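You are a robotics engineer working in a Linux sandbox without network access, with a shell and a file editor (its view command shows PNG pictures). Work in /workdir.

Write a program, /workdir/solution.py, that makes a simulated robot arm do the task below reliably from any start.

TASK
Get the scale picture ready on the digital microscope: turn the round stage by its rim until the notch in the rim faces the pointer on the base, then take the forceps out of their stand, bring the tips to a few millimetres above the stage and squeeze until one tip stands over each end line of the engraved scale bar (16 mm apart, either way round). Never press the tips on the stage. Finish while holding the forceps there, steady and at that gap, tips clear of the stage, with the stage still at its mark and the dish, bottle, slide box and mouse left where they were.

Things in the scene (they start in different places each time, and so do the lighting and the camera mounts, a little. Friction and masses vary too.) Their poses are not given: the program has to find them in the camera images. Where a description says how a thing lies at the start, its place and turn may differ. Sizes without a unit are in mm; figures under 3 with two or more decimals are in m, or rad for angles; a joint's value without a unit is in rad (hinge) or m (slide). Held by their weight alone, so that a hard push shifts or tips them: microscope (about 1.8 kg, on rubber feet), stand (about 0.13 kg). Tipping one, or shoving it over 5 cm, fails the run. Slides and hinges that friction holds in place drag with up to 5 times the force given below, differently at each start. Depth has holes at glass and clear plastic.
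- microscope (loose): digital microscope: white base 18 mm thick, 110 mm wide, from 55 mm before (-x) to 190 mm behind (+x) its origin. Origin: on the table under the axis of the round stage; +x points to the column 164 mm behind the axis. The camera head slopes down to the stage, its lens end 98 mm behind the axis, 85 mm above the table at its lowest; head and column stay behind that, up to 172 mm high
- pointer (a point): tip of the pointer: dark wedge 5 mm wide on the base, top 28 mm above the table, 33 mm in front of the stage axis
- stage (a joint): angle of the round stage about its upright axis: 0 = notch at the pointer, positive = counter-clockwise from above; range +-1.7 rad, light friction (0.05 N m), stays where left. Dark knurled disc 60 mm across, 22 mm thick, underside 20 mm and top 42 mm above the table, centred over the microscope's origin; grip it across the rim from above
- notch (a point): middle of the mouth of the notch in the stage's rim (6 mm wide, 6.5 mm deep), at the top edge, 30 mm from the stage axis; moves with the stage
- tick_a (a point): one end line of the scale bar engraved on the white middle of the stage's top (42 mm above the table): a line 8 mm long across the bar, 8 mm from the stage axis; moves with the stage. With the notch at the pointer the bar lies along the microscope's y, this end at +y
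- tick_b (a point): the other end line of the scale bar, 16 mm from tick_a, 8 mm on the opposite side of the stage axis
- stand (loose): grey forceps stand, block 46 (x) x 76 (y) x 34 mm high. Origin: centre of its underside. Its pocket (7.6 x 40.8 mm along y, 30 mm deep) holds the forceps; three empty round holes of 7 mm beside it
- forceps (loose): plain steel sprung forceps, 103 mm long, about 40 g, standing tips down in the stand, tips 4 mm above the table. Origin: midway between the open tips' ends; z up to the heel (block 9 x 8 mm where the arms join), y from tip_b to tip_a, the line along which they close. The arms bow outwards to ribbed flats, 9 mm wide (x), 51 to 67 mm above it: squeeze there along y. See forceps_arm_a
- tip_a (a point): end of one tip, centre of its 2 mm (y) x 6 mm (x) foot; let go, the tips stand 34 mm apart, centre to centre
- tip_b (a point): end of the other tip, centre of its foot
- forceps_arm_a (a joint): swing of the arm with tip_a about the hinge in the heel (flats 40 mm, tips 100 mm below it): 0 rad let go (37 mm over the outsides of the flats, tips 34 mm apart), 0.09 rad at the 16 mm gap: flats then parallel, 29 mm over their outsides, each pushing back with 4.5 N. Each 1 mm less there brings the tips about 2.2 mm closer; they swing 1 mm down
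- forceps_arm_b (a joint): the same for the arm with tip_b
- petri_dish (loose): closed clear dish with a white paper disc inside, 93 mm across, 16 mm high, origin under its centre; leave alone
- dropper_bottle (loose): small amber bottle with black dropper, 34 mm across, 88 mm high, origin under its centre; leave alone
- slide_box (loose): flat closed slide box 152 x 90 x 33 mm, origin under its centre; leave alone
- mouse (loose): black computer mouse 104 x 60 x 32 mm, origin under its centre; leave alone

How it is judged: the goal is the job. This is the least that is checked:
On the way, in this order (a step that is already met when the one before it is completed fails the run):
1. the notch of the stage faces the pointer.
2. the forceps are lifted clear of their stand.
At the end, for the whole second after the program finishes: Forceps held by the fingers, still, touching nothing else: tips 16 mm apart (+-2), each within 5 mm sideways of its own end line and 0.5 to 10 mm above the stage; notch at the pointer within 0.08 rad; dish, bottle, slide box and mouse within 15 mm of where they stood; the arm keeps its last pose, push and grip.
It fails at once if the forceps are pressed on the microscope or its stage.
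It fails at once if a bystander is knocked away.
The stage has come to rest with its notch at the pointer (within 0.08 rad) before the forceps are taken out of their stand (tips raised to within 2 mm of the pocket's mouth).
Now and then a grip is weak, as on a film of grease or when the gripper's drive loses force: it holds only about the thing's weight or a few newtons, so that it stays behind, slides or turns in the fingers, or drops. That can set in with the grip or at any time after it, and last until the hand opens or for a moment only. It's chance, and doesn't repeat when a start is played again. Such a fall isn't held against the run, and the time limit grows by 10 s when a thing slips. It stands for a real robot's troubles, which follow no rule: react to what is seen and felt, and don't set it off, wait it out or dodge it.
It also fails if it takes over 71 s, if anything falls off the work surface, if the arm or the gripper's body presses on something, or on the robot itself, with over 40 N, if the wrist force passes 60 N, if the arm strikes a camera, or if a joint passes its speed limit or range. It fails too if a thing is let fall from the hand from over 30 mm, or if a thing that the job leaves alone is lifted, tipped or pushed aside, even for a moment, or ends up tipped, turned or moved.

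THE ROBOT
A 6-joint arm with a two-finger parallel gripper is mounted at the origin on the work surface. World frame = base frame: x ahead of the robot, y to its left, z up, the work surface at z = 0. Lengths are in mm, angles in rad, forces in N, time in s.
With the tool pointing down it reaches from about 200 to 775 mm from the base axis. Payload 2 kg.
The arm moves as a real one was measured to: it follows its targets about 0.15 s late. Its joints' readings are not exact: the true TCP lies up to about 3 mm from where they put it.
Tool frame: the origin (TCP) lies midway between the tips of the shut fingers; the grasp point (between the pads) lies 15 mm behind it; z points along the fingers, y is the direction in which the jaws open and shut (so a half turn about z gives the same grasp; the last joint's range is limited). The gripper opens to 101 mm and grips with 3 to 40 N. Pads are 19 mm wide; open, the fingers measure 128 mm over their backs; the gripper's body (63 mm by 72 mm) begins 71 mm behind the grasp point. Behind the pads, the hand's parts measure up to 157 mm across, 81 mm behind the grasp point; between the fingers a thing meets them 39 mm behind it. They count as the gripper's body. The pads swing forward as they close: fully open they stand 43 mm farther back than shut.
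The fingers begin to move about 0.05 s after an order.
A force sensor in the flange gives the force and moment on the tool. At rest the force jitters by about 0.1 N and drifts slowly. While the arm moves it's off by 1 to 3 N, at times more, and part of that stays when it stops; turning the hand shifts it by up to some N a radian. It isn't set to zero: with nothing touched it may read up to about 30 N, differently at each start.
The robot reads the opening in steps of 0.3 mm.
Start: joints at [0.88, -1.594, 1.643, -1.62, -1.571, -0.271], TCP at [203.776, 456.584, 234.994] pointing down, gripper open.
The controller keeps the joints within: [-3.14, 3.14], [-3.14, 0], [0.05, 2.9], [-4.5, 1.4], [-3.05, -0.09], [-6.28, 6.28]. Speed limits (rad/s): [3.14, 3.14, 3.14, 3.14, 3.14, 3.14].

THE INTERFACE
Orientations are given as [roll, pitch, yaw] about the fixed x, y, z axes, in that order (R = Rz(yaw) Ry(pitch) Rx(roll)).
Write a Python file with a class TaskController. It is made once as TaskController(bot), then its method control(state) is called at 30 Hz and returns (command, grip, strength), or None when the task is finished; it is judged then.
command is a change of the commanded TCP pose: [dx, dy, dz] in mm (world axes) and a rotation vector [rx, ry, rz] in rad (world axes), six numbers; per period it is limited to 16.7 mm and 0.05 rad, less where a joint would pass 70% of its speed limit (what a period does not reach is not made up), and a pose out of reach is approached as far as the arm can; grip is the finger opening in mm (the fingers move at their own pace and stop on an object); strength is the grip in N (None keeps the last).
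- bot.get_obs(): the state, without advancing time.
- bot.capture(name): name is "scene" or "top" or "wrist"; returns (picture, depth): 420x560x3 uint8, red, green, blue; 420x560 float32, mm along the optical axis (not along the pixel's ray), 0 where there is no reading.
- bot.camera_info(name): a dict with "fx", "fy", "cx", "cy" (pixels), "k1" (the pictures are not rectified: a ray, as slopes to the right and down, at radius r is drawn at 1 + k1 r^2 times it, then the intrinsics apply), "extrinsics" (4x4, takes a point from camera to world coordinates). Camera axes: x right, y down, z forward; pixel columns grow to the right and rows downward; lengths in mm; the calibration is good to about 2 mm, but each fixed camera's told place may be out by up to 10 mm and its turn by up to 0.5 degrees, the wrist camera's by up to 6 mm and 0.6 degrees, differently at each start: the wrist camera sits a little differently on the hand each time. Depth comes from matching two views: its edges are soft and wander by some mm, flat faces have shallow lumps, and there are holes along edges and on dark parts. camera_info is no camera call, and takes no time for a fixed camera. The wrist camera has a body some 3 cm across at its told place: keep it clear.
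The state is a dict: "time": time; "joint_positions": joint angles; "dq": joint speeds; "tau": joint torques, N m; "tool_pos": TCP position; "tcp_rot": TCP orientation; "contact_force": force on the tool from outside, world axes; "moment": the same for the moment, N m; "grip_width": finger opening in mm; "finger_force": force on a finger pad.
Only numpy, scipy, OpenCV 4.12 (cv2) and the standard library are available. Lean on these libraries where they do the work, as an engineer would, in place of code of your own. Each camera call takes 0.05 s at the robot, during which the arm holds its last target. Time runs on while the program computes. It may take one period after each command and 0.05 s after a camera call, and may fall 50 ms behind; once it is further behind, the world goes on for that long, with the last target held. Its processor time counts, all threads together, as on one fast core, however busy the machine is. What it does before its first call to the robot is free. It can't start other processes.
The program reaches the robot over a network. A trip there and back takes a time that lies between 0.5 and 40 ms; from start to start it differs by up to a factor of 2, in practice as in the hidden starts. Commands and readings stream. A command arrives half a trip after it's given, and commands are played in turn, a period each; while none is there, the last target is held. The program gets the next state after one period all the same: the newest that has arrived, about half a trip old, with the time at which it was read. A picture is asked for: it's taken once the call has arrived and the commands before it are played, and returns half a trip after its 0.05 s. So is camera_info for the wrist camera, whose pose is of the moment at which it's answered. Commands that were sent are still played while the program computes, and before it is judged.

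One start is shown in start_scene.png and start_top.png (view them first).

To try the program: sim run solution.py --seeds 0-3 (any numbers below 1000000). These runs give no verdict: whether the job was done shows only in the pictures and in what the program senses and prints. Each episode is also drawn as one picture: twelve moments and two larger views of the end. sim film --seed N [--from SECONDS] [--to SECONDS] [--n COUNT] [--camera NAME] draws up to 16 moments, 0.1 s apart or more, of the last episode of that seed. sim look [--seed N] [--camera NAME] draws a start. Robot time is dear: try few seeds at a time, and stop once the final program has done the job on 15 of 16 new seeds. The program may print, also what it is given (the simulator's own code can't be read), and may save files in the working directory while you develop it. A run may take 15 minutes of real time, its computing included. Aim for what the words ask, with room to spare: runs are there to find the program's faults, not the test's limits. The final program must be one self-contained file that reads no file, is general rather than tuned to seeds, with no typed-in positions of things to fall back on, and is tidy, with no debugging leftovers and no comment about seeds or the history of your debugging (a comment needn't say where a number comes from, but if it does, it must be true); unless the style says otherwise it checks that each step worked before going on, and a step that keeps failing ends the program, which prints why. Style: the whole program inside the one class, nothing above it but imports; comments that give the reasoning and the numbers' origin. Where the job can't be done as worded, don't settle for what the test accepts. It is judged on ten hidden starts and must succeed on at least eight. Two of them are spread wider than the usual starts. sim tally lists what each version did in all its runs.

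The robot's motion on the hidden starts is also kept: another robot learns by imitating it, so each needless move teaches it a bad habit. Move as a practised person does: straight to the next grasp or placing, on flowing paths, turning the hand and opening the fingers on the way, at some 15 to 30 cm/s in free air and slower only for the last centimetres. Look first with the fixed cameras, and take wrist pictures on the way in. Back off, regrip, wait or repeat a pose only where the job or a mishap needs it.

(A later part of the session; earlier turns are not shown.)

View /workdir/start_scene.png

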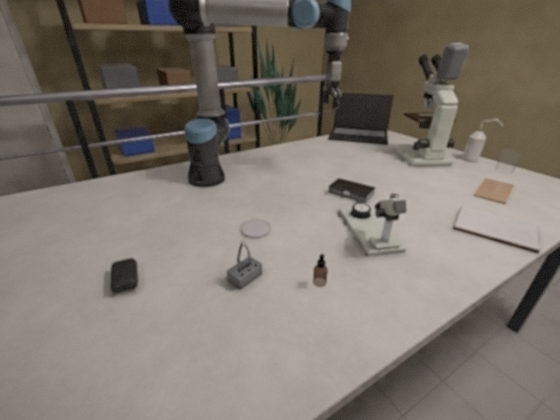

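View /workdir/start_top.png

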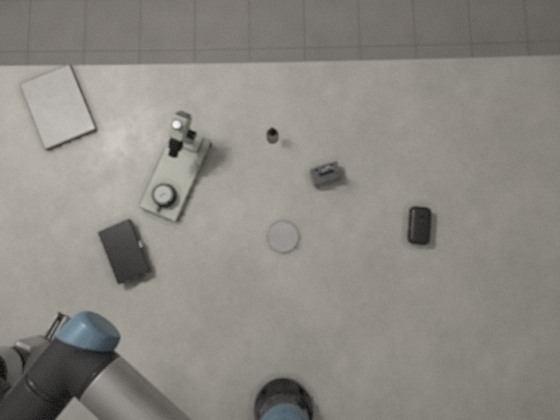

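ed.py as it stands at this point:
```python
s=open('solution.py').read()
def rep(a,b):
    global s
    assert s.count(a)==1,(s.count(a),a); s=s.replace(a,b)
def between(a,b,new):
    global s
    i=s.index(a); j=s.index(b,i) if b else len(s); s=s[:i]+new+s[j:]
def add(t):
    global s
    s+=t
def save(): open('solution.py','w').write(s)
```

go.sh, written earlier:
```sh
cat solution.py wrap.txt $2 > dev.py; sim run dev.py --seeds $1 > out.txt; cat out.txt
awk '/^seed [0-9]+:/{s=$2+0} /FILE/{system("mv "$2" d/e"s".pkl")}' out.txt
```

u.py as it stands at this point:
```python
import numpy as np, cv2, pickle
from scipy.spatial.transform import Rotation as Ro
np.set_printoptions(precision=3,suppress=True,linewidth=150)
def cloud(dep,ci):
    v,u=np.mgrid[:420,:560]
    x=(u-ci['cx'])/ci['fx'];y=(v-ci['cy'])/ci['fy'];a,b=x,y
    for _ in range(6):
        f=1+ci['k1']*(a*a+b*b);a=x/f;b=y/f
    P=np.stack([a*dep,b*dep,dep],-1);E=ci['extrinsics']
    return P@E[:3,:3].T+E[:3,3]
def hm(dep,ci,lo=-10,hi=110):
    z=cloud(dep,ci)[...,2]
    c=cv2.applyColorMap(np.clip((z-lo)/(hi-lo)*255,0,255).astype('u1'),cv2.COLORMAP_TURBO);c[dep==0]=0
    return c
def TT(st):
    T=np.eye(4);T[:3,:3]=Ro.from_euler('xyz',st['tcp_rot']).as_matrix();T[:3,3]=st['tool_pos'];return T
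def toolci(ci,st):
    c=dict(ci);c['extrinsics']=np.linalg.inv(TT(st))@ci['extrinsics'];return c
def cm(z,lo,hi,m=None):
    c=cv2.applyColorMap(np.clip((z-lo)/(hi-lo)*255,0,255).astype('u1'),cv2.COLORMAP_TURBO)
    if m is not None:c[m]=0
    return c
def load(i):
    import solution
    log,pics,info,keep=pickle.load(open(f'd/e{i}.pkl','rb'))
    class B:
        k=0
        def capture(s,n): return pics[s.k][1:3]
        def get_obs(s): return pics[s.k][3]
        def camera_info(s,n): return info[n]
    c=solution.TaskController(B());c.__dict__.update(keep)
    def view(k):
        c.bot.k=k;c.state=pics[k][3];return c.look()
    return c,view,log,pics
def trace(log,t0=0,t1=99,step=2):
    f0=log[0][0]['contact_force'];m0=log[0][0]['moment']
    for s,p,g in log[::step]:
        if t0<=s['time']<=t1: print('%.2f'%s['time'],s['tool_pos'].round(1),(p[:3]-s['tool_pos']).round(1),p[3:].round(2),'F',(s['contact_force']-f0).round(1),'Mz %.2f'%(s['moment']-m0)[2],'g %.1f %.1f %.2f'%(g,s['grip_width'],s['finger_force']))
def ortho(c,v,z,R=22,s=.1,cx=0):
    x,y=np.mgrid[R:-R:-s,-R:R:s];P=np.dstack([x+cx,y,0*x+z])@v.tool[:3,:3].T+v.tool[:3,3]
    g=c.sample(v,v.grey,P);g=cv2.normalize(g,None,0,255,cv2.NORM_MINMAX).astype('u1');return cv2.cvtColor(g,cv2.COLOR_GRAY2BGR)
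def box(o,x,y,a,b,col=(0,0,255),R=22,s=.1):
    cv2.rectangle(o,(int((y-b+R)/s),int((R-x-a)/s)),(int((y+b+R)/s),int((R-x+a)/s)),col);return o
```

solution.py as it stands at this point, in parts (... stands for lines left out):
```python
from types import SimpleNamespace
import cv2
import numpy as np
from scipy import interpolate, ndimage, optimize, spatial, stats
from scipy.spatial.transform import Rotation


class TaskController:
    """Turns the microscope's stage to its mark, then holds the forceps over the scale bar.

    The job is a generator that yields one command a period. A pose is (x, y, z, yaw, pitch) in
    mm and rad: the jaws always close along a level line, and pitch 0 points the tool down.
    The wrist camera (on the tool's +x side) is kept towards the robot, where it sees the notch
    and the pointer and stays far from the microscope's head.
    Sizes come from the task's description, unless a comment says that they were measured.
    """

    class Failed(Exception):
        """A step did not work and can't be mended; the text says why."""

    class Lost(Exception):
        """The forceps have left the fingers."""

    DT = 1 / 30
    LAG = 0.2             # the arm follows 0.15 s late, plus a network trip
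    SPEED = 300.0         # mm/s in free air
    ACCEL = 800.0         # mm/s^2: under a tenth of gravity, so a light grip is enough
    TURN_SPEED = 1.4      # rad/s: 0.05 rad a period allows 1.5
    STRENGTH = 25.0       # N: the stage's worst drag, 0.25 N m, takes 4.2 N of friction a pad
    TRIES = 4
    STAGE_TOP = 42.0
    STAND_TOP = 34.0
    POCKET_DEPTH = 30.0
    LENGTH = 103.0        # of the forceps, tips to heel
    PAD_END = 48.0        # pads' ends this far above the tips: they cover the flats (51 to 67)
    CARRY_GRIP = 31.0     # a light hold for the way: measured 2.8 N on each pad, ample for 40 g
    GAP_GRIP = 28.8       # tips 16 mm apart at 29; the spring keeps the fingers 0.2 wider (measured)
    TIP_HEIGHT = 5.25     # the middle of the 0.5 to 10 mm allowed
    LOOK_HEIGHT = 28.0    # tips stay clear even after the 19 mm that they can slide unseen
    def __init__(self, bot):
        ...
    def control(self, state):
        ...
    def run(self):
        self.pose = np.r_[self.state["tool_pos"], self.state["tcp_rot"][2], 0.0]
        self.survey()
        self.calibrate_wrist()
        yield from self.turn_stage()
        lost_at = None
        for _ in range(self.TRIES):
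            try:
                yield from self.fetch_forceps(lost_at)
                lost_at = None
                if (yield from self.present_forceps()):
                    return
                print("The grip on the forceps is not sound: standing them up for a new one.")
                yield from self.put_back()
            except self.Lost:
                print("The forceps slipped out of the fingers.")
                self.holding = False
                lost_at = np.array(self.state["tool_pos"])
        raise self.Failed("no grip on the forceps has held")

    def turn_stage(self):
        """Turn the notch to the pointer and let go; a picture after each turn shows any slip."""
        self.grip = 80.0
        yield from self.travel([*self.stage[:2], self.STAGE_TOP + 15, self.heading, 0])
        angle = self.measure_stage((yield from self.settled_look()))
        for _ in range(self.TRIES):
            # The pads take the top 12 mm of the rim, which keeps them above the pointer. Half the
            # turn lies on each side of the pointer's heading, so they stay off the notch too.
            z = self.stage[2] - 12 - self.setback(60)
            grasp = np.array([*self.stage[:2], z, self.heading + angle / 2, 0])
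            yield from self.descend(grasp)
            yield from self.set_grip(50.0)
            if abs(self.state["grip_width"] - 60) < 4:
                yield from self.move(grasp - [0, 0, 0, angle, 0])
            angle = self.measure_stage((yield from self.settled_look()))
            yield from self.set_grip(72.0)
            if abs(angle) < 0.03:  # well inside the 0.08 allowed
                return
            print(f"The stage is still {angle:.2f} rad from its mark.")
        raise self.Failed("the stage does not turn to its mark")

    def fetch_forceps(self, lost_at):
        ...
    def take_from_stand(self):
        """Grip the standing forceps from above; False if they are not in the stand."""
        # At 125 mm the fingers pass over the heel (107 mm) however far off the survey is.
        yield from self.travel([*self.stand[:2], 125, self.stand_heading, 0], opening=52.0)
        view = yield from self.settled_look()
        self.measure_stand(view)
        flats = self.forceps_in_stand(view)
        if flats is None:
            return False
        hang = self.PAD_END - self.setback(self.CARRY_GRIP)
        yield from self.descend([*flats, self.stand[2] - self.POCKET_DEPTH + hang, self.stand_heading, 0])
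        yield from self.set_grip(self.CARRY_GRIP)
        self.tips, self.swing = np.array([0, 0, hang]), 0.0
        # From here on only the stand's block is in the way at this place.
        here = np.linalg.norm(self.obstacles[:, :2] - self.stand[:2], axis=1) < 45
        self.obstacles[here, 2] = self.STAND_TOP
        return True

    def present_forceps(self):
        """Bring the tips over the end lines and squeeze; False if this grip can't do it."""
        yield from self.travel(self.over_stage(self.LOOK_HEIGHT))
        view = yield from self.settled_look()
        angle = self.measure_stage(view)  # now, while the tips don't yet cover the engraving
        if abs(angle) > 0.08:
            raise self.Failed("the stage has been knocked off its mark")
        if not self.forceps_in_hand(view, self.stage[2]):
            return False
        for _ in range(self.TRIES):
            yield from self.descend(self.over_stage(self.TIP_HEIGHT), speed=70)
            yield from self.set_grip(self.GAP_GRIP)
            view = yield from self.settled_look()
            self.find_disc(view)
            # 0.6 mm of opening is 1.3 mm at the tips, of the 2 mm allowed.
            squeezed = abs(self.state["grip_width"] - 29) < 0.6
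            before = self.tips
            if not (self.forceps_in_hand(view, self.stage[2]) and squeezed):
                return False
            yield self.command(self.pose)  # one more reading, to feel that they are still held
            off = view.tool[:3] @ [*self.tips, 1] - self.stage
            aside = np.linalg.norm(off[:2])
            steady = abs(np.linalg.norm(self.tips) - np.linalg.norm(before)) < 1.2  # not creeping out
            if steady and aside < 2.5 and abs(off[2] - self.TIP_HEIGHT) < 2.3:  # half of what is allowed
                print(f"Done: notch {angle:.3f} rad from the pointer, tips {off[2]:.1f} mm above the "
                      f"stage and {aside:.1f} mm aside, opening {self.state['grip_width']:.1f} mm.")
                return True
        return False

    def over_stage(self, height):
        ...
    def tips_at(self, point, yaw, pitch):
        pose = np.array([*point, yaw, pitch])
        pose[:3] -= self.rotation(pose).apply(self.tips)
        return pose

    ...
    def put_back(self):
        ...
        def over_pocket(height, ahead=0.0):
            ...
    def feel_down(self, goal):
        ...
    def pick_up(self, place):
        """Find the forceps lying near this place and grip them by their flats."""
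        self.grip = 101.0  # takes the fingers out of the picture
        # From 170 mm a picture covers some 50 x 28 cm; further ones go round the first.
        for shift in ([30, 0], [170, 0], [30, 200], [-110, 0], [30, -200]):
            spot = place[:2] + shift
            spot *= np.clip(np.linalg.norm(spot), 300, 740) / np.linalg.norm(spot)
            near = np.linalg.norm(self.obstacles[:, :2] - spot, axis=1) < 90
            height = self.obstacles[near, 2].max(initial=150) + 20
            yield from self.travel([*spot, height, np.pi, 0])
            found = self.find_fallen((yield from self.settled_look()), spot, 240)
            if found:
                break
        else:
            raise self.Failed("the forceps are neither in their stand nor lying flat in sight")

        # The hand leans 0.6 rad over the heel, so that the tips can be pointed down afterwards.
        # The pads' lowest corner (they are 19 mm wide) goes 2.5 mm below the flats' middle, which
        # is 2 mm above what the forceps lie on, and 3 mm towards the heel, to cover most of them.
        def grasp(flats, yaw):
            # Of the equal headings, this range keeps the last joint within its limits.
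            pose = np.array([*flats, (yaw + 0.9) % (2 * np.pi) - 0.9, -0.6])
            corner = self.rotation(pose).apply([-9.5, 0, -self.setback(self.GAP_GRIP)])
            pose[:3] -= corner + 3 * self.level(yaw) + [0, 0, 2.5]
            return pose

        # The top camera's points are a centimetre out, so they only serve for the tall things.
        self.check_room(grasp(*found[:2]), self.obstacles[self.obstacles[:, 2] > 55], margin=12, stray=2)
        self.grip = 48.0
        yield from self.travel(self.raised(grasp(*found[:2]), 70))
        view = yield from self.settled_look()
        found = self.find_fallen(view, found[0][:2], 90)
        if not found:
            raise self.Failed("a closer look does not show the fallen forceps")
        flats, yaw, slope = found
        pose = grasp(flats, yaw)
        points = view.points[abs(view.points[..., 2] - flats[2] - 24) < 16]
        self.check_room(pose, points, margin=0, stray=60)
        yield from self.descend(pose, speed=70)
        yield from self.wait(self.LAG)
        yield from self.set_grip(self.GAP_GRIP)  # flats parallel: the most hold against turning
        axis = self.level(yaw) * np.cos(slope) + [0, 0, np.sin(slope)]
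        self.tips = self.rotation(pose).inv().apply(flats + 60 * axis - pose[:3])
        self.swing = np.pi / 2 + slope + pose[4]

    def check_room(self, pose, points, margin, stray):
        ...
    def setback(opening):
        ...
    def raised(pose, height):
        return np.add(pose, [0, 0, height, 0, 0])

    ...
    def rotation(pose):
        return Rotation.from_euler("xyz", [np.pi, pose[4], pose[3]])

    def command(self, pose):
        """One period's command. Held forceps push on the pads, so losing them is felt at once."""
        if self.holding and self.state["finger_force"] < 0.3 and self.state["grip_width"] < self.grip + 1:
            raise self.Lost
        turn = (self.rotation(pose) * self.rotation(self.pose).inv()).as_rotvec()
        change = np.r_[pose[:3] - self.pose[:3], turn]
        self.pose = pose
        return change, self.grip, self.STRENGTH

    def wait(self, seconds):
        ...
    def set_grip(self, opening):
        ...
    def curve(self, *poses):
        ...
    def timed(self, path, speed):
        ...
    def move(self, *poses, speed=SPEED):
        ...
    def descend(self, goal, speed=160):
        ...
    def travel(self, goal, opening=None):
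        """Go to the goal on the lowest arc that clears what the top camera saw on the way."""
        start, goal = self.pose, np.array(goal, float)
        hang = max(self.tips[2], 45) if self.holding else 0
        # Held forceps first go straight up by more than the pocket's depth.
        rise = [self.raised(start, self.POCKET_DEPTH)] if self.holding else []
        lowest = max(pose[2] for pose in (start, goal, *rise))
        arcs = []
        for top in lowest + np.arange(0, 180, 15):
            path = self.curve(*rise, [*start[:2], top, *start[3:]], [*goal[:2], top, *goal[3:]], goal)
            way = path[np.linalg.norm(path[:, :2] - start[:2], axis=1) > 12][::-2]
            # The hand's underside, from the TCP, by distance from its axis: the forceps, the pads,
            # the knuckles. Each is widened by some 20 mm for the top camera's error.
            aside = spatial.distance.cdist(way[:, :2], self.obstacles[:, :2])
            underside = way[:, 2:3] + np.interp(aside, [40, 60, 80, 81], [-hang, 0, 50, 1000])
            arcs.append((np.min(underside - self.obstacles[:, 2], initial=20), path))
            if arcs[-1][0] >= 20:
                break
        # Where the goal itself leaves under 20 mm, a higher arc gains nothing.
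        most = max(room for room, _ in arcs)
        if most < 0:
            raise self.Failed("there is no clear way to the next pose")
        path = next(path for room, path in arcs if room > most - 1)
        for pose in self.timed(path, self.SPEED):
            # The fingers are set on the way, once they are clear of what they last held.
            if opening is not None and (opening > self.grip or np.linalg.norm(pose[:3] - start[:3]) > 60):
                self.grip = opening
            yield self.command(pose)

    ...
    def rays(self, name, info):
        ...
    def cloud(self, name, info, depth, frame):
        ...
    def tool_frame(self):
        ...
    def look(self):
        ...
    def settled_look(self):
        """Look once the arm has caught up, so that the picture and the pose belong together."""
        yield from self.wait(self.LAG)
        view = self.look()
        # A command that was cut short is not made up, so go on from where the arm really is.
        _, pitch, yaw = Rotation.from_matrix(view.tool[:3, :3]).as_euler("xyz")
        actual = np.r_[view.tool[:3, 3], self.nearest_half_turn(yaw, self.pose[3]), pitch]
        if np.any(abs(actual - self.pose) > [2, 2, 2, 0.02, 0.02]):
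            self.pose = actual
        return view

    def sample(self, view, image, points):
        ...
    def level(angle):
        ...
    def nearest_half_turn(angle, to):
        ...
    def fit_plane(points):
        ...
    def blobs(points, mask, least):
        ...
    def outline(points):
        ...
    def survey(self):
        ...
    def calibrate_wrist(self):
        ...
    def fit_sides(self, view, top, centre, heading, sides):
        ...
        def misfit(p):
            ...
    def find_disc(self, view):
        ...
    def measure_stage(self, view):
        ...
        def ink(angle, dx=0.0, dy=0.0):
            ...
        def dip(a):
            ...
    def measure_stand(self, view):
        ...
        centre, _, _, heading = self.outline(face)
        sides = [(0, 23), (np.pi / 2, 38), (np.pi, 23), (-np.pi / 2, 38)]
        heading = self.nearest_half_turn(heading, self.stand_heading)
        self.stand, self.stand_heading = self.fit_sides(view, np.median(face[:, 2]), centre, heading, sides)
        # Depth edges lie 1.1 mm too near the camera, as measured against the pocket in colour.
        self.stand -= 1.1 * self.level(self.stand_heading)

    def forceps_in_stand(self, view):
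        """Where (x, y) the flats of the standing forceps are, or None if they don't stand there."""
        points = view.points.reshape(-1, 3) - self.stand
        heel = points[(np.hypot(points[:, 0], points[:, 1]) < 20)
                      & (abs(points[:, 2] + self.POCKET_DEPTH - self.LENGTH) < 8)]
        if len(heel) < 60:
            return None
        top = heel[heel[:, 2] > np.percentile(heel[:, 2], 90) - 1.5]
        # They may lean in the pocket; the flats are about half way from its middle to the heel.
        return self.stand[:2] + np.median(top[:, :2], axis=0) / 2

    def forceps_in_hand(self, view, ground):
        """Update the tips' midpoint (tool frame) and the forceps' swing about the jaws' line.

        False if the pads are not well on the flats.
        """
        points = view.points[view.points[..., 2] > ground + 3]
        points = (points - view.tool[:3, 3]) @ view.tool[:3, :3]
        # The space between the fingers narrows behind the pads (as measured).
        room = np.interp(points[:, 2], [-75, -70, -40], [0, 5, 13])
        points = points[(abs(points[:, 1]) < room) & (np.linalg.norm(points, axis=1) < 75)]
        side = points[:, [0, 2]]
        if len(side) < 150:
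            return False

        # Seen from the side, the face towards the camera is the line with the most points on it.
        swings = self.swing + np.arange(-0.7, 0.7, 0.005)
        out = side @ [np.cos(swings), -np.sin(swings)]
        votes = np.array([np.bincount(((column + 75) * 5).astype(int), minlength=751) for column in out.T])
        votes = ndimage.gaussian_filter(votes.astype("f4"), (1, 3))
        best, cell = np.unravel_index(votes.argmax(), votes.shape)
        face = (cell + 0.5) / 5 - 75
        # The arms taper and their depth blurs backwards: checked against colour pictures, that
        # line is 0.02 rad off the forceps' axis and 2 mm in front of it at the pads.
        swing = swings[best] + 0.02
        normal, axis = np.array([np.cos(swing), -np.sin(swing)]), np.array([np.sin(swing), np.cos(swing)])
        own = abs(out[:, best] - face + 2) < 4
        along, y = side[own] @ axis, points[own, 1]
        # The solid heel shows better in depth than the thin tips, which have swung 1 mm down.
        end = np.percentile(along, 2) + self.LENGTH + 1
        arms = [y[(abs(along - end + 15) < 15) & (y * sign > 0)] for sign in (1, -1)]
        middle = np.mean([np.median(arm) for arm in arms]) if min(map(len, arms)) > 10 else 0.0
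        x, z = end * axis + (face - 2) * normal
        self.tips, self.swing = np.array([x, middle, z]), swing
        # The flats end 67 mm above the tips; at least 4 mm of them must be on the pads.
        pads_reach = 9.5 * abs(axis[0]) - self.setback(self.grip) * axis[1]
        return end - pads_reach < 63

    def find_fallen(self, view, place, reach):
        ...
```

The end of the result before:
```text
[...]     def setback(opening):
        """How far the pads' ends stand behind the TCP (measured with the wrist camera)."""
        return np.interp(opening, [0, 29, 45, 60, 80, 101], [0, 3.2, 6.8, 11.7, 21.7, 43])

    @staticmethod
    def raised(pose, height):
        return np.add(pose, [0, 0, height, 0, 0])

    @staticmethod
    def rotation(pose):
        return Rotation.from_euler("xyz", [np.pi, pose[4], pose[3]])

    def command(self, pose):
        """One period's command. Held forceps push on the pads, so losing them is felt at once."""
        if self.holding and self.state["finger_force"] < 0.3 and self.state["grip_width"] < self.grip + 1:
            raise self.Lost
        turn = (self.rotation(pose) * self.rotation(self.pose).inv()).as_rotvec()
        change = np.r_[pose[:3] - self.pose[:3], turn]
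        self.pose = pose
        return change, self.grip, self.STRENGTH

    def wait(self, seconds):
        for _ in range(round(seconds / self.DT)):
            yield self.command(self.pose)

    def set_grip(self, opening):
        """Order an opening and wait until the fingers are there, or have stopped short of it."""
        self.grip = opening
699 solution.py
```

```bash
cd /workdir; python3 -c "
from u import *
z=lambda a:cv2.resize(a[130:330,190:370],None,fx=2.4,fy=2.4,interpolation=cv2.INTER_CUBIC)
c,view,log,pics=load(23)
cv2.imwrite('a.png',np.hstack([z(pics[k][1][...,::-1]) for k in (-4,-3,-2,-1)]))
trace(log,22.8,23.8,3);trace(log,26,28,3)
"
```

View /workdir/a.png

```text
22.81 [ 452.4 -234.5   77.2] [ -0.1   0.2 -23.2] [2.65 0.  ] F [-5.9  3.1  0.4] Mz -0.70 g 52.0 51.9 0.00
22.91 [ 452.3 -234.4   64. ] [ -0.    0.1 -15.9] [2.65 0.  ] F [-4.9  3.1 -0.1] Mz -0.70 g 52.0 51.9 0.00
23.01 [ 452.2 -234.2   54.3] [ 0.  -0.  -7.9] [2.65 0.  ] F [-5.3  2.9  0.4] Mz -0.71 g 52.0 51.9 0.00
23.11 [ 452.2 -234.3   49. ] [ 0.1 -0.  -2.7] [2.65 0.  ] F [-5.   2.6 -0.3] Mz -0.71 g 31.0 51.9 0.00
23.21 [ 452.2 -234.2   47. ] [ 0.1 -0.  -0.7] [2.65 0.  ] F [-4.6  2.9  0.1] Mz -0.70 g 31.0 49.1 0.00
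23.31 [ 452.2 -234.3   46.4] [ 0.   0.  -0.2] [2.65 0.  ] F [-5.1  2.7  0.4] Mz -0.70 g 31.0 36.4 2.06
23.41 [ 452.2 -234.3   46.2] [ 0.  -0.   0.3] [2.65 0.  ] F [-4.9  3.3 -0. ] Mz -0.70 g 31.0 31.4 5.02
23.51 [ 452.2 -234.3   46.3] [0.1 0.  3.6] [2.65 0.  ] F [-5.   2.9 -0.3] Mz -0.70 g 31.0 31.4 5.02
23.61 [ 452.2 -234.2   47.4] [ 0.1 -0.1 13.9] [2.65 0.  ] F [-5.1  3.5 -0.8] Mz -0.70 g 31.0 31.4 5.02
23.71 [ 452.1 -234.1   52.9] [ 0.2 -0.1 29.7] [2.65 0.  ] F [-5.2  3.1 -2.1] Mz -0.70 g 31.0 31.4 5.02
26.07 [574.7 189.2 112.4] [-2.7  0.6 -3.4] [3. 0.] F [-6.6  1.9 -0.3] Mz -0.70 g 31.0 31.4 5.02
26.18 [573.4 189.5 110.9] [-2.2  0.5 -7.3] [3. 0.] F [-6.7  2.2 -0.2] Mz -0.70 g 31.0 31.4 5.02
26.27 [572.  189.8 107.6] [-0.9  0.1 -9.8] [3. 0.] F [-6.5  2.5 -0. ] Mz -0.71 g 31.0 31.4 5.02
26.38 [571.4 189.9 102.5] [-0.2  0.  -9.1] [3. 0.] F [-6.1  2.7 -0.1] Mz -0.71 g 31.0 31.4 5.02
26.48 [571.2 189.9  97.3] [-0.   0.  -5.9] [3. 0.] F [-6.9  2.3  0.3] Mz -0.73 g 31.0 31.4 5.02
26.57 [571.1 190.   93.6] [ 0.1  0.  -2.6] [3. 0.] F [-6.4  2.5 -0.5] Mz -0.70 g 31.0 31.4 5.02
26.68 [571.1 189.9  91.7] [ 0.1  0.  -0.8] [3. 0.] F [-6.3  2.8 -0.3] Mz -0.71 g 28.8 31.4 5.02
26.77 [571.1 189.9  91.1] [ 0.1  0.  -0.2] [3. 0.] F [-6.4  2.5 -0.3] Mz -0.70 g 28.8 29.2 7.32
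26.88 [571.2 189.9  91. ] [ 0.  0. -0.] [3. 0.] F [-6.5  2.8  0. ] Mz -0.72 g 28.8 29.2 7.33
26.98 [571.2 189.9  90.9] [0. 0. 0.] [3. 0.] F [-6.4  2.9 -0.3] Mz -0.71 g 28.8 29.2 7.33
```

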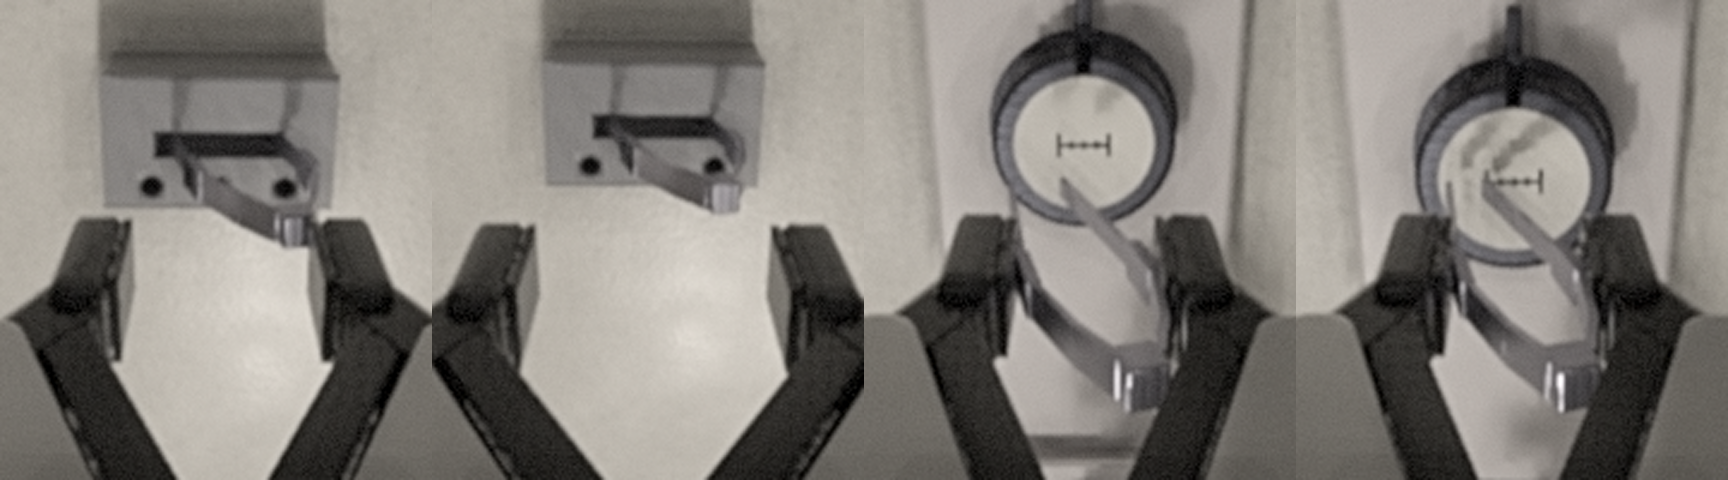

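```bash
cd /workdir; cp d/e23.pkl d/e923.pkl; python3 - <<'E'
from ed import *
rep('''A pose is (x, y, z, yaw, pitch) in
    mm and rad: the jaws always close along a level line, and pitch 0 points the tool down.''','''A pose is (x, y, z, yaw, pitch,
    roll) in mm and rad; with no pitch and no roll the tool points straight down.''')
rep('self.state["tcp_rot"][2], 0.0]','self.state["tcp_rot"][2], 0, 0]')
rep("self.STAGE_TOP + 15, self.heading, 0]","self.STAGE_TOP + 15, self.heading, 0, 0]")
rep("angle / 2, 0]","angle / 2, 0, 0]");rep("[0, 0, 0, angle, 0]","[0, 0, 0, angle, 0, 0]")
rep("125, self.stand_heading, 0]","125, self.stand_heading, 0, 0]")
rep("[*point, yaw, pitch]","[*point, yaw, pitch, 0]");rep("height, np.pi, 0]","height, np.pi, 0, 0]");rep("- 0.9, -0.6]","- 0.9, -0.6, 0]")
rep("[0, 0, height, 0, 0]","[0, 0, height, 0, 0, 0]");rep("[np.pi, pose[4], pose[3]]","[np.pi + pose[5], pose[4], pose[3]]")
rep("self.pose[3]), pitch]\n        if np.any(abs(actual - self.pose) > [2, 2, 2, 0.02, 0.02]):\n            self.pose = actual","self.pose[3]), pitch]\n        if np.any(abs(actual - self.pose[:5]) > [2, 2, 2, 0.02, 0.02]):\n            self.pose = np.r_[actual, self.pose[5]]")
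rep('''                yield from self.fetch_forceps(lost_at)
''','''                if not self.holding:
                    yield from self.fetch_forceps(lost_at)
''')
between('                print("The forceps slipped out','        raise self.Failed("no grip','''                # Stop and feel again: opening on forceps that were caught anew would drop them.
                lost_at = np.array(self.state["tool_pos"])
                self.holding = False
                yield from self.wait(self.LAG)
                self.holding = self.state["finger_force"] > 1
                print("The forceps slipped", "in" if self.holding else "out of", "the fingers.")
''')
rep('"""The forceps have left the fingers."""','"""The pads no longer feel the forceps."""')
rep(' and self.state["grip_width"] < self.grip + 1:',':')
between("        flats = self.forceps_in_stand(view)","        yield from self.set_grip(self.CARRY_GRIP)",'''        found = self.forceps_in_stand(view)
        if not found:
            return False
        heel, roll = found
        hang = self.PAD_END - self.setback(self.CARRY_GRIP)
        grasp = np.array([*heel, self.stand_heading, 0, roll])
        grasp[:3] += self.rotation(grasp).apply([0, 0, self.LENGTH - hang])
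        yield from self.descend(grasp)
''')
between("    def forceps_in_stand","    def forceps_in_hand",'''    def forceps_in_stand(self, view):
        """The top of the standing forceps and their lean along the pocket, or None if not there."""
        points = view.points.reshape(-1, 3) - self.stand
        points = points[np.hypot(points[:, 0], points[:, 1]) < 32]
        heel = points[abs(points[:, 2] + self.POCKET_DEPTH - self.LENGTH) < 8]
        arms = points[abs(points[:, 2] - 20) < 8]
        if len(heel) < 60 or len(arms) < 10:
            return None
        top = np.median(heel[heel[:, 2] > np.percentile(heel[:, 2], 90) - 1.5], axis=0)
        pocket = self.level(self.stand_heading + np.pi / 2)
        between = np.percentile(arms @ pocket, [15, 85]).mean()
        lean = np.arctan2(between - top @ pocket, top[2] - 20)
        # Across the pocket there is next to no play. Along it, the pads square up a slight lean.
        return self.stand + (top @ pocket) * pocket + [0, 0, top[2]], lean if abs(lean) > 0.04 else 0.0

''')
rep('''            # 0.6 mm of opening is 1.3 mm at the tips, of the 2 mm allowed.
            squeezed = abs(self.state["grip_width"] - 29) < 0.6
''','''            # 0.6 mm of opening is 1.3 mm at the tips, of the 2 mm allowed. The spring confirms it:
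            # its 4.5 N become 3.7 to 5.5 N if the pads bear on one end of the flats.
            squeezed = abs(self.state["grip_width"] - 29) < 0.6 and 3.2 < self.state["finger_force"] < 6
''')
rep("False if the pads are not well on the flats.","False if they can't be made out, sit crooked, or have slid almost off the pads.")
between("        arms = [y[(abs(along - end","        x, z = end * axis",'''        if end > 80:  # that is no heel: the forceps would be out of the fingers
            return False
        heel = np.median(y[along < end - self.LENGTH + 2])
        crooked = abs(heel) > 3.5
        arms = [y[(abs(along - end + 15) < 15) & (y * sign > 0)] for sign in (1, -1)]
        if crooked or min(map(len, arms)) < 10:
            middle = -heel * 59 / 44  # the flats are 59 mm from the tips and 44 from the heel
        else:
            middle = np.mean([np.median(arm) for arm in arms])
''')
rep("return end - pads_reach < 63","return end - pads_reach < 63 and not crooked")
between("        # Held forceps first go","        arcs = []",'''        # With the forceps the arc starts with 60 mm straight up (half way between 35 and 85): that
        # frees the tips from the pocket, or the fingers from the heel if the forceps stay behind.
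        rise = [self.raised(start, 35)] if self.holding else []
        lowest = max(start[2] + 85 * self.holding, goal[2])
''')
save()
E
python3 -c "
from u import *
c,view,log,pics=load(923);print(c.forceps_in_stand(view(-3)),c.stand)
c.swing=0;c.grip=31;print(c.forceps_in_hand(view(-2),c.stage[2]),c.tips)
for i in (20,21,22,24,25,26):
    c,view,log,pics=load(i);f=c.forceps_in_stand(view(4));print(f[0]-c.stand,f[1])
"
cat > inj_lean.txt <<'E'
_T=TaskController
class TaskController(_T):
    once=0
    def take_from_stand(s):
        if not s.once:
            s.once=1
            yield from s.travel([*s.stand[:2],125,s.stand_heading,0,0],opening=40.)
            s.measure_stand((yield from s.settled_look()))
            g=np.array([*s.stand[:2],92,s.stand_heading,0,0]);yield from s.descend(g)
            g[:3]+=33*s.level(s.stand_heading+np.pi/2);yield from s.move(g,speed=40);yield from s.wait(.3)
            g[:3]-=12*s.level(s.stand_heading+np.pi/2);yield from s.move(g,speed=40);yield from s.move(s.raised(g,30))
        return (yield from _Base.take_from_stand(s))
E
bash go.sh 23 inj_stay.txt; bash go.sh 22 inj_lean.txt
```

```text
(array([ 458.591, -227.423,  106.034]), np.float64(0.17762362064477516)) [ 450.376 -242.938   31.925]
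False [-4.014 -9.498 45.134]
[ 0.146 -0.51  73.334] 0.0
[-0.048 -0.061 72.728] 0.0
[-0.055 -0.487 73.117] 0.0
[ 0.022  0.021 73.412] 0.0
[-0.249 -1.096 72.99 ] 0.0
[-0.035 -0.069 73.264] 0.0
seed 23: ran (19.99 s)
  peaks (forces smoothed over 0.04 s; joint_speed as a share of its limit): {'wrist_N': 8.56, 'joint_speed': 0.56}
  printed:
    2.7 measure_stage 0.780673014690005 [576.036 188.58   40.066] 3.003
    5.4 measure_stage 0.7860001081405301 [575.828 188.737  39.812] 3.0
    The stage is still 0.79 rad from its mark.
    8.3 measure_stage -0.0025053520502028434 [575.779 188.71   39.853] 3.0
    8.5 take_from_stand 
    11.0 measure_stand  [ 450.249 -242.672   31.851] 2.667
    11.0 forceps_in_stand (array([ 450.019, -243.12 ,  104.514]), 0.0)
    The forceps slipped out of the fingers.
    13.1 take_from_stand 
    13.6 measure_stand  [ 450.148 -242.859   31.953] 2.656
    13.6 forceps_in_stand (array([ 449.998, -243.145,  104.539]), 0.0)
    17.4 measure_stage -0.0045050365981544275 [575.176 189.148  40.504] 3.004
    17.4 forceps_in_hand True [-0.219  0.279 45.414] 0.015
    18.6 forceps_in_hand True [ 0.21   0.319 45.511] 0.02
    Done: notch -0.005 rad from the pointer, tips 5.1 mm above the stage and 0.8 mm aside, opening 28.9 mm.
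    FILE d/r_354663.pkl w 28.923000000000002 ff 4.284370690584183
seed 23 drawn, picture: /workdir/pics/film_69_23.png
1 run
seed 22: ran (17.42 s)
  peaks (forces smoothed over 0.04 s; joint_speed as a share of its limit): {'wrist_N': 9.69, 'joint_speed': 0.51}
  printed:
    3.3 measure_stage 0.6885751906941975 [508.893 -89.048  39.032] 2.924
    5.8 measure_stage 0.00766592611537328 [509.298 -89.55   39.044] 2.919
    7.6 measure_stand  [464.864  70.41   30.321] 3.029
    11.9 measure_stand  [464.364  70.281  30.311] 3.017
    11.9 forceps_in_stand (array([462.101,  52.199, 104.884]), np.float64(-0.20569386657810076))
    14.8 measure_stage -0.0028791469954851795 [508.367 -88.759  38.979] 2.92
    14.8 forceps_in_hand True [-2.325  1.185 45.036] -0.005
    16.0 forceps_in_hand True [-1.274  1.209 45.106] 0.005
    Done: notch -0.003 rad from the pointer, tips 5.0 mm above the stage and 1.2 mm aside, opening 28.9 mm.
    FILE d/r_334743.pkl w 28.923000000000002 ff 4.514394924044609
seed 22 drawn, picture: /workdir/pics/film_70_22.png
1 run
```

```bash
cd /workdir; sim run solution.py --seeds 200-207 > f1.txt; grep -v -e drawn -e printed f1.txt; if [ $(grep -c Done f1.txt) -ge 7 ]; then sim run solution.py --seeds 208-215 > f2.txt; grep -v -e drawn -e printed f2.txt; fi
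cat > m.py <<'E'
import cv2,numpy as np,re,sys
fs=re.findall(r'/workdir/pics/\S+png',''.join(open(f).read() for f in sys.argv[1:]))
q=[cv2.putText(cv2.resize(cv2.imread(f)[800:1020,200:400],None,fx=1.45,fy=1.45,interpolation=cv2.INTER_CUBIC),f[-7:-4],(5,20),0,.7,(0,0,255),2) for f in fs]
while len(q)%6:q.append(0*q[0])
cv2.imwrite('a.png',np.vstack([np.hstack(q[i:i+6]) for i in range(0,len(q),6)]))
E
python3 m.py f?.txt
```

View /workdir/a.png

```text
seed 200: ran (14.77 s)
  peaks (forces smoothed over 0.04 s; joint_speed as a share of its limit): {'wrist_N': 11.33, 'joint_speed': 0.57}
    Done: notch -0.010 rad from the pointer, tips 4.8 mm above the stage and 0.3 mm aside, opening 28.9 mm.
seed 201: ran (13.21 s)
  peaks (forces smoothed over 0.04 s; joint_speed as a share of its limit): {'wrist_N': 8.54, 'joint_speed': 0.56}
    Done: notch -0.014 rad from the pointer, tips 4.9 mm above the stage and 0.9 mm aside, opening 28.9 mm.
seed 202: ran (13.97 s)
  peaks (forces smoothed over 0.04 s; joint_speed as a share of its limit): {'wrist_N': 16.17, 'joint_speed': 0.6}
    Done: notch 0.002 rad from the pointer, tips 4.9 mm above the stage and 0.3 mm aside, opening 28.9 mm.
seed 203: ran (15.18 s)
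  peaks (forces smoothed over 0.04 s; joint_speed as a share of its limit): {'wrist_N': 9.38, 'joint_speed': 0.56}
    Done: notch -0.012 rad from the pointer, tips 5.0 mm above the stage and 0.9 mm aside, opening 28.9 mm.
seed 204: ran (14.14 s)
  peaks (forces smoothed over 0.04 s; joint_speed as a share of its limit): {'wrist_N': 9.02, 'joint_speed': 0.43}
    Done: notch -0.003 rad from the pointer, tips 4.9 mm above the stage and 0.4 mm aside, opening 28.9 mm.
seed 205: ran (14.57 s)
  peaks (forces smoothed over 0.04 s; joint_speed as a share of its limit): {'wrist_N': 11.17, 'joint_speed': 0.6}
    Done: notch -0.005 rad from the pointer, tips 5.2 mm above the stage and 0.7 mm aside, opening 28.9 mm.
seed 206: ran (15.04 s)
  peaks (forces smoothed over 0.04 s; joint_speed as a share of its limit): {'wrist_N': 8.3, 'joint_speed': 0.56}
    Done: notch 0.011 rad from the pointer, tips 5.1 mm above the stage and 0.8 mm aside, opening 28.9 mm.
seed 207: ran (14.1 s)
  peaks (forces smoothed over 0.04 s; joint_speed as a share of its limit): {'wrist_N': 11.44, 'joint_speed': 0.55}
    Done: notch 0.044 rad from the pointer, tips 5.0 mm above the stage and 0.3 mm aside, opening 28.9 mm.
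8 run
seed 208: ran (14.24 s)
  peaks (forces smoothed over 0.04 s; joint_speed as a share of its limit): {'wrist_N': 11.12, 'joint_speed': 0.6}
    Done: notch 0.008 rad from the pointer, tips 5.0 mm above the stage and 0.4 mm aside, opening 28.9 mm.
seed 209: ran (16.17 s)
  peaks (forces smoothed over 0.04 s; joint_speed as a share of its limit): {'wrist_N': 7.8, 'joint_speed': 0.47}
    Done: notch -0.016 rad from the pointer, tips 5.1 mm above the stage and 0.9 mm aside, opening 28.9 mm.
seed 210: ran (16.67 s)
  peaks (forces smoothed over 0.04 s; joint_speed as a share of its limit): {'wrist_N': 10.93, 'joint_speed': 0.53}
    Done: notch -0.008 rad from the pointer, tips 5.0 mm above the stage and 0.9 mm aside, opening 28.9 mm.
seed 211: ran (13.97 s)
  peaks (forces smoothed over 0.04 s; joint_speed as a share of its limit): {'wrist_N': 9.84, 'joint_speed': 0.58}
    Done: notch 0.006 rad from the pointer, tips 5.0 mm above the stage and 0.5 mm aside, opening 28.9 mm.
seed 212: ran (15.7 s)
  peaks (forces smoothed over 0.04 s; joint_speed as a share of its limit): {'wrist_N': 9.75, 'joint_speed': 0.55}
    Done: notch -0.005 rad from the pointer, tips 4.8 mm above the stage and 1.0 mm aside, opening 28.9 mm.
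seed 213: ran (15.67 s)
  peaks (forces smoothed over 0.04 s; joint_speed as a share of its limit): {'wrist_N': 11.19, 'joint_speed': 0.52}
    Done: notch -0.001 rad from the pointer, tips 5.0 mm above the stage and 0.4 mm aside, opening 28.9 mm.
seed 214: ran (14.64 s)
  peaks (forces smoothed over 0.04 s; joint_speed as a share of its limit): {'wrist_N': 12.36, 'joint_speed': 0.61}
    Done: notch -0.002 rad from the pointer, tips 4.9 mm above the stage and 0.5 mm aside, opening 28.9 mm.
seed 215: ran (14.92 s)
  peaks (forces smoothed over 0.04 s; joint_speed as a share of its limit): {'wrist_N': 7.52, 'joint_speed': 0.59}
    Done: notch -0.006 rad from the pointer, tips 4.7 mm above the stage and 1.3 mm aside, opening 28.9 mm.
8 run
```

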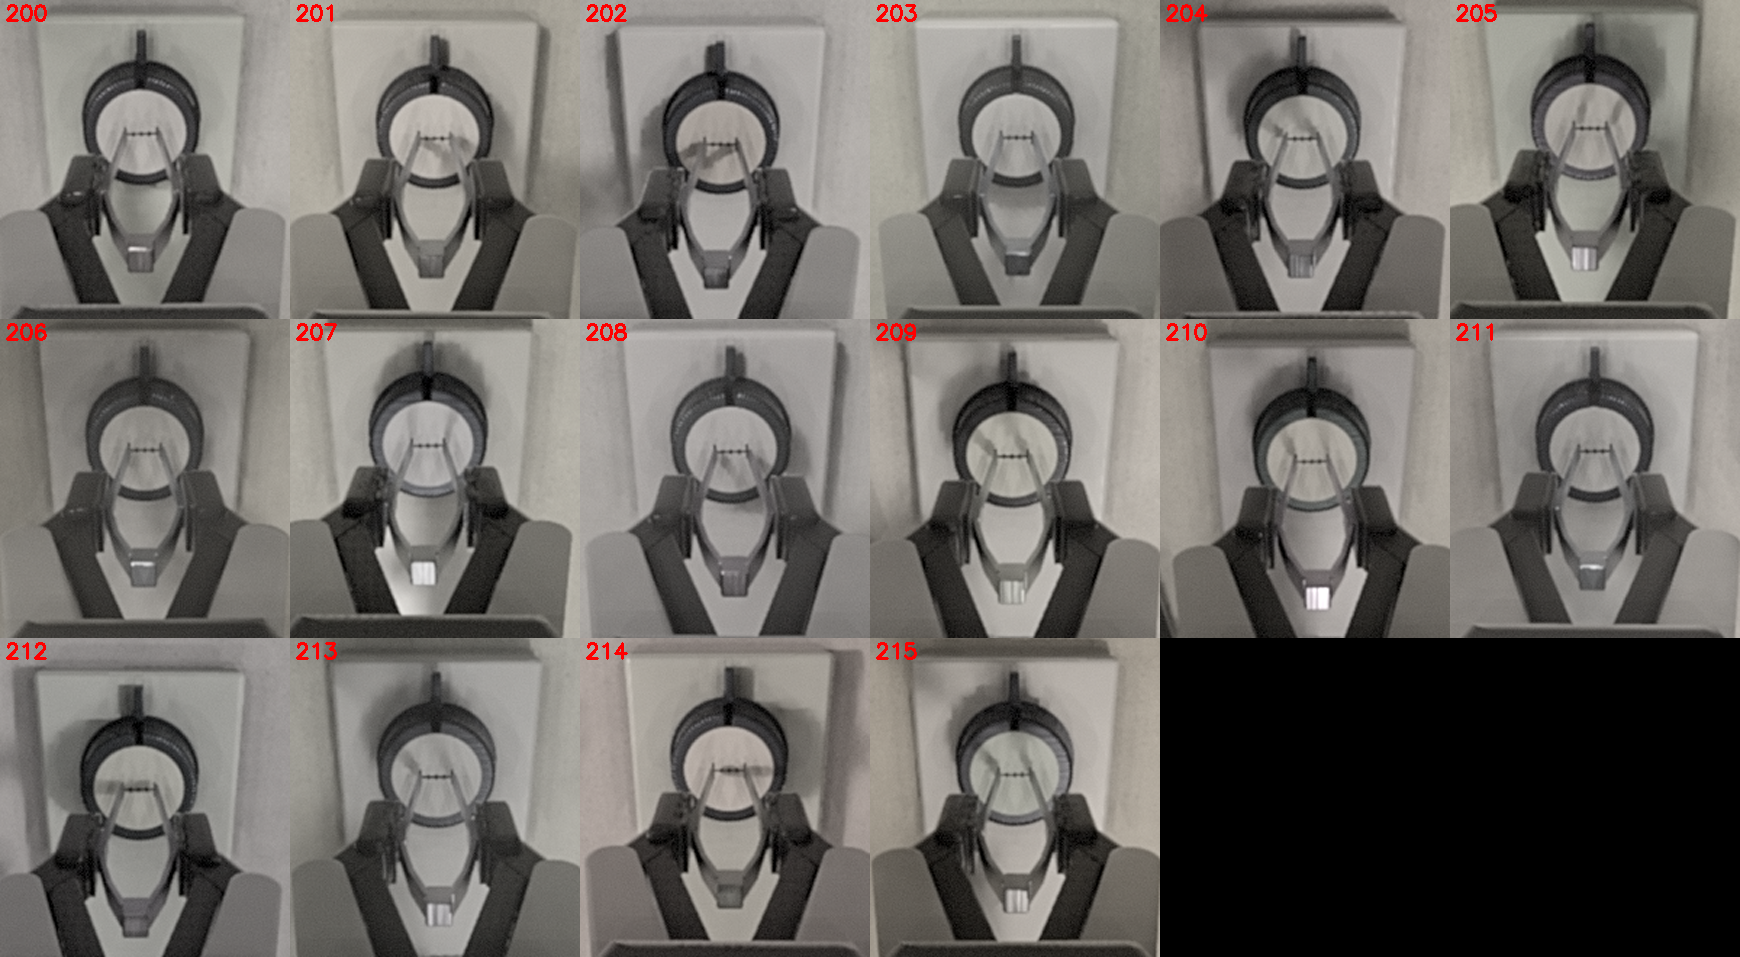

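```bash
cd /workdir; cat > t7.py <<'E'
from u import *
import solution
for i,mode in ((9,'drop'),(10,'drop'),(11,'drop'),(3,'back')):
    log,pics,info,_=pickle.load(open(f'd/e{i}.pkl','rb'))
    class B:
        k=-1
        def capture(s,n): s.k=min(s.k+1,len(pics)-1);return pics[s.k][1:3]
        def get_obs(s): return pics[s.k][3]
        def camera_info(s,n): return info[n]
    b=B();c=solution.TaskController(b);st=dict(log[0][0]);n=0;print(i,mode)
    lost=next((s for (s,_,g),(p,_,_) in zip(log[1:],log) if g!=72 and s['finger_force']<.3<p['finger_force']),None)
    while c.control(st) is not None:
        st=dict(st,tool_pos=c.pose[:3],grip_width=59 if c.grip==50 else c.grip,finger_force=4.3 if c.grip<35 else 0)
        if mode=='drop' and b.k==4 and (n or c.holding): n=1;st.update(finger_force=0,tool_pos=lost['tool_pos'])
        if mode=='back' and b.k==5: st['grip_width']=31
E
python3 t7.py; sim tally | tail -12; grep -n -i -E 'seed|debug|dbg|pickle|open\(' solution.py; awk 'length>115' solution.py | wc -l
python3 - <<'E'
import cv2,numpy as np,re
fs=re.findall(r'/workdir/pics/\S+png',open('f1.txt').read()+open('f2.txt').read())
q=[cv2.imread(f) for f in fs];q=[np.hstack([a[60:180,30:240],a[510:630,930:1140]]) for a in q]
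cv2.imwrite('a.png',np.vstack([np.hstack(q[i:i+4]) for i in range(0,16,4)]))
E
```

View /workdir/a.png

```text
9 drop
The forceps slipped out of the fingers.
Done: notch -0.009 rad from the pointer, tips 7.5 mm above the stage and 2.0 mm aside, opening 28.8 mm.
10 drop
The forceps slipped out of the fingers.
Done: notch -0.012 rad from the pointer, tips 6.5 mm above the stage and 1.0 mm aside, opening 28.8 mm.
11 drop
The forceps slipped out of the fingers.
Done: notch 0.001 rad from the pointer, tips 7.2 mm above the stage and 2.0 mm aside, opening 28.8 mm.
3 back
The grip on the forceps is not sound: standing them up for a new one.
Done: notch -0.005 rad from the pointer, tips 6.0 mm above the stage and 0.7 mm aside, opening 28.8 mm.
version 2, probe1.py: 4 runs, on seeds 0-3; peak wrist force 1 N, highest fall 0 mm, largest shift of a thing to be left alone 0 mm
version 3, dev.py: 3 runs, on seeds 0-2; peak wrist force 15 N, highest fall 0 mm, largest shift of a thing to be left alone 0 mm
version 4, dev.py: 6 runs, on seeds 2-7; peak wrist force 63 N, highest fall 0 mm, largest shift of a thing to be left alone 0 mm
version 5, probe0.py: 30 runs, on seeds 100-129; peak wrist force 0 N, highest fall 0 mm, largest shift of a thing to be left alone 0 mm
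version 6, dev.py: 1 runs, on seeds 3; peak wrist force 7 N, highest fall 2 mm, largest shift of a thing to be left alone 0 mm
version 7, dev.py: 3 runs, on seeds 8-10; peak wrist force 10 N, highest fall 73 mm, largest shift of a thing to be left alone 0 mm
version 8, dev.py: 4 runs, on seeds 8-11; peak wrist force 12 N, highest fall 86 mm, largest shift of a thing to be left alone 0 mm
version 9, dev.py: 10 runs, on seeds 20-29; peak wrist force 13 N, highest fall 0 mm, largest shift of a thing to be left alone 0 mm
version 10, dev.py: 1 runs, on seeds 23; peak wrist force 9 N, highest fall 9 mm, largest shift of a thing to be left alone 0 mm
version 11, dev.py: 1 runs, on seeds 23; peak wrist force 9 N, highest fall 16 mm, largest shift of a thing to be left alone 0 mm
version 12, dev.py: 1 runs, on seeds 22; peak wrist force 10 N, highest fall 0 mm, largest shift of a thing to be left alone 0 mm
version 13, solution.py as it stands: 16 runs, on seeds 200-215; peak wrist force 16 N, highest fall 0 mm, largest shift of a thing to be left alone 0 mm
0
```

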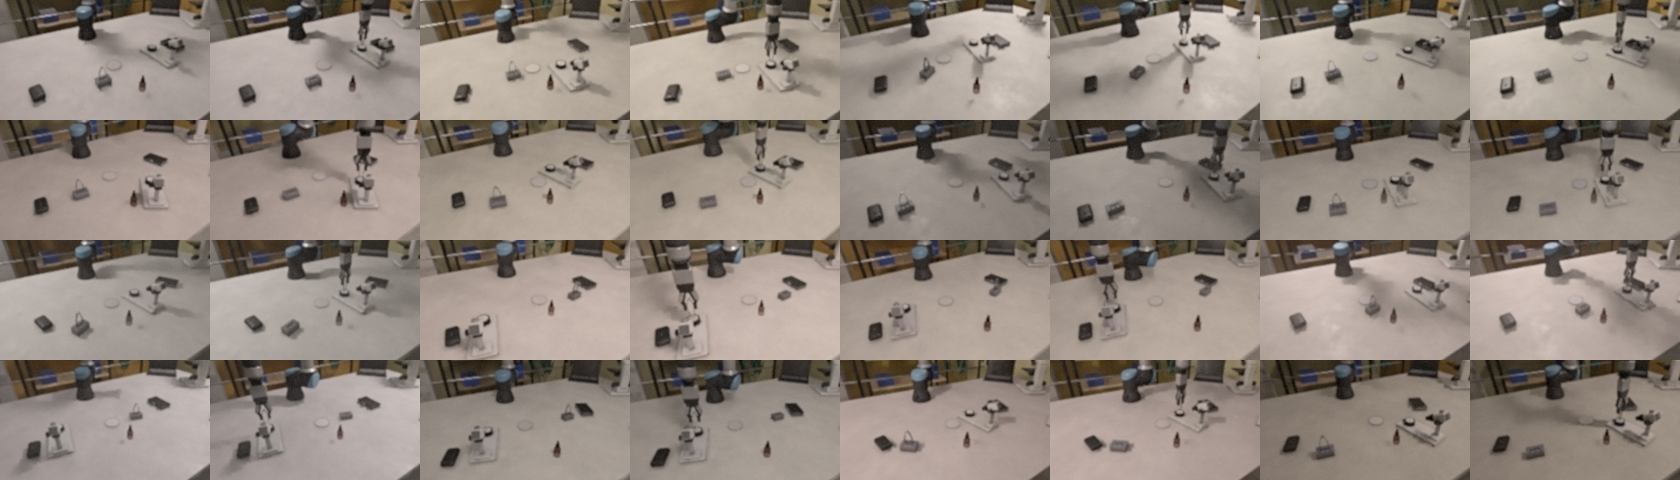

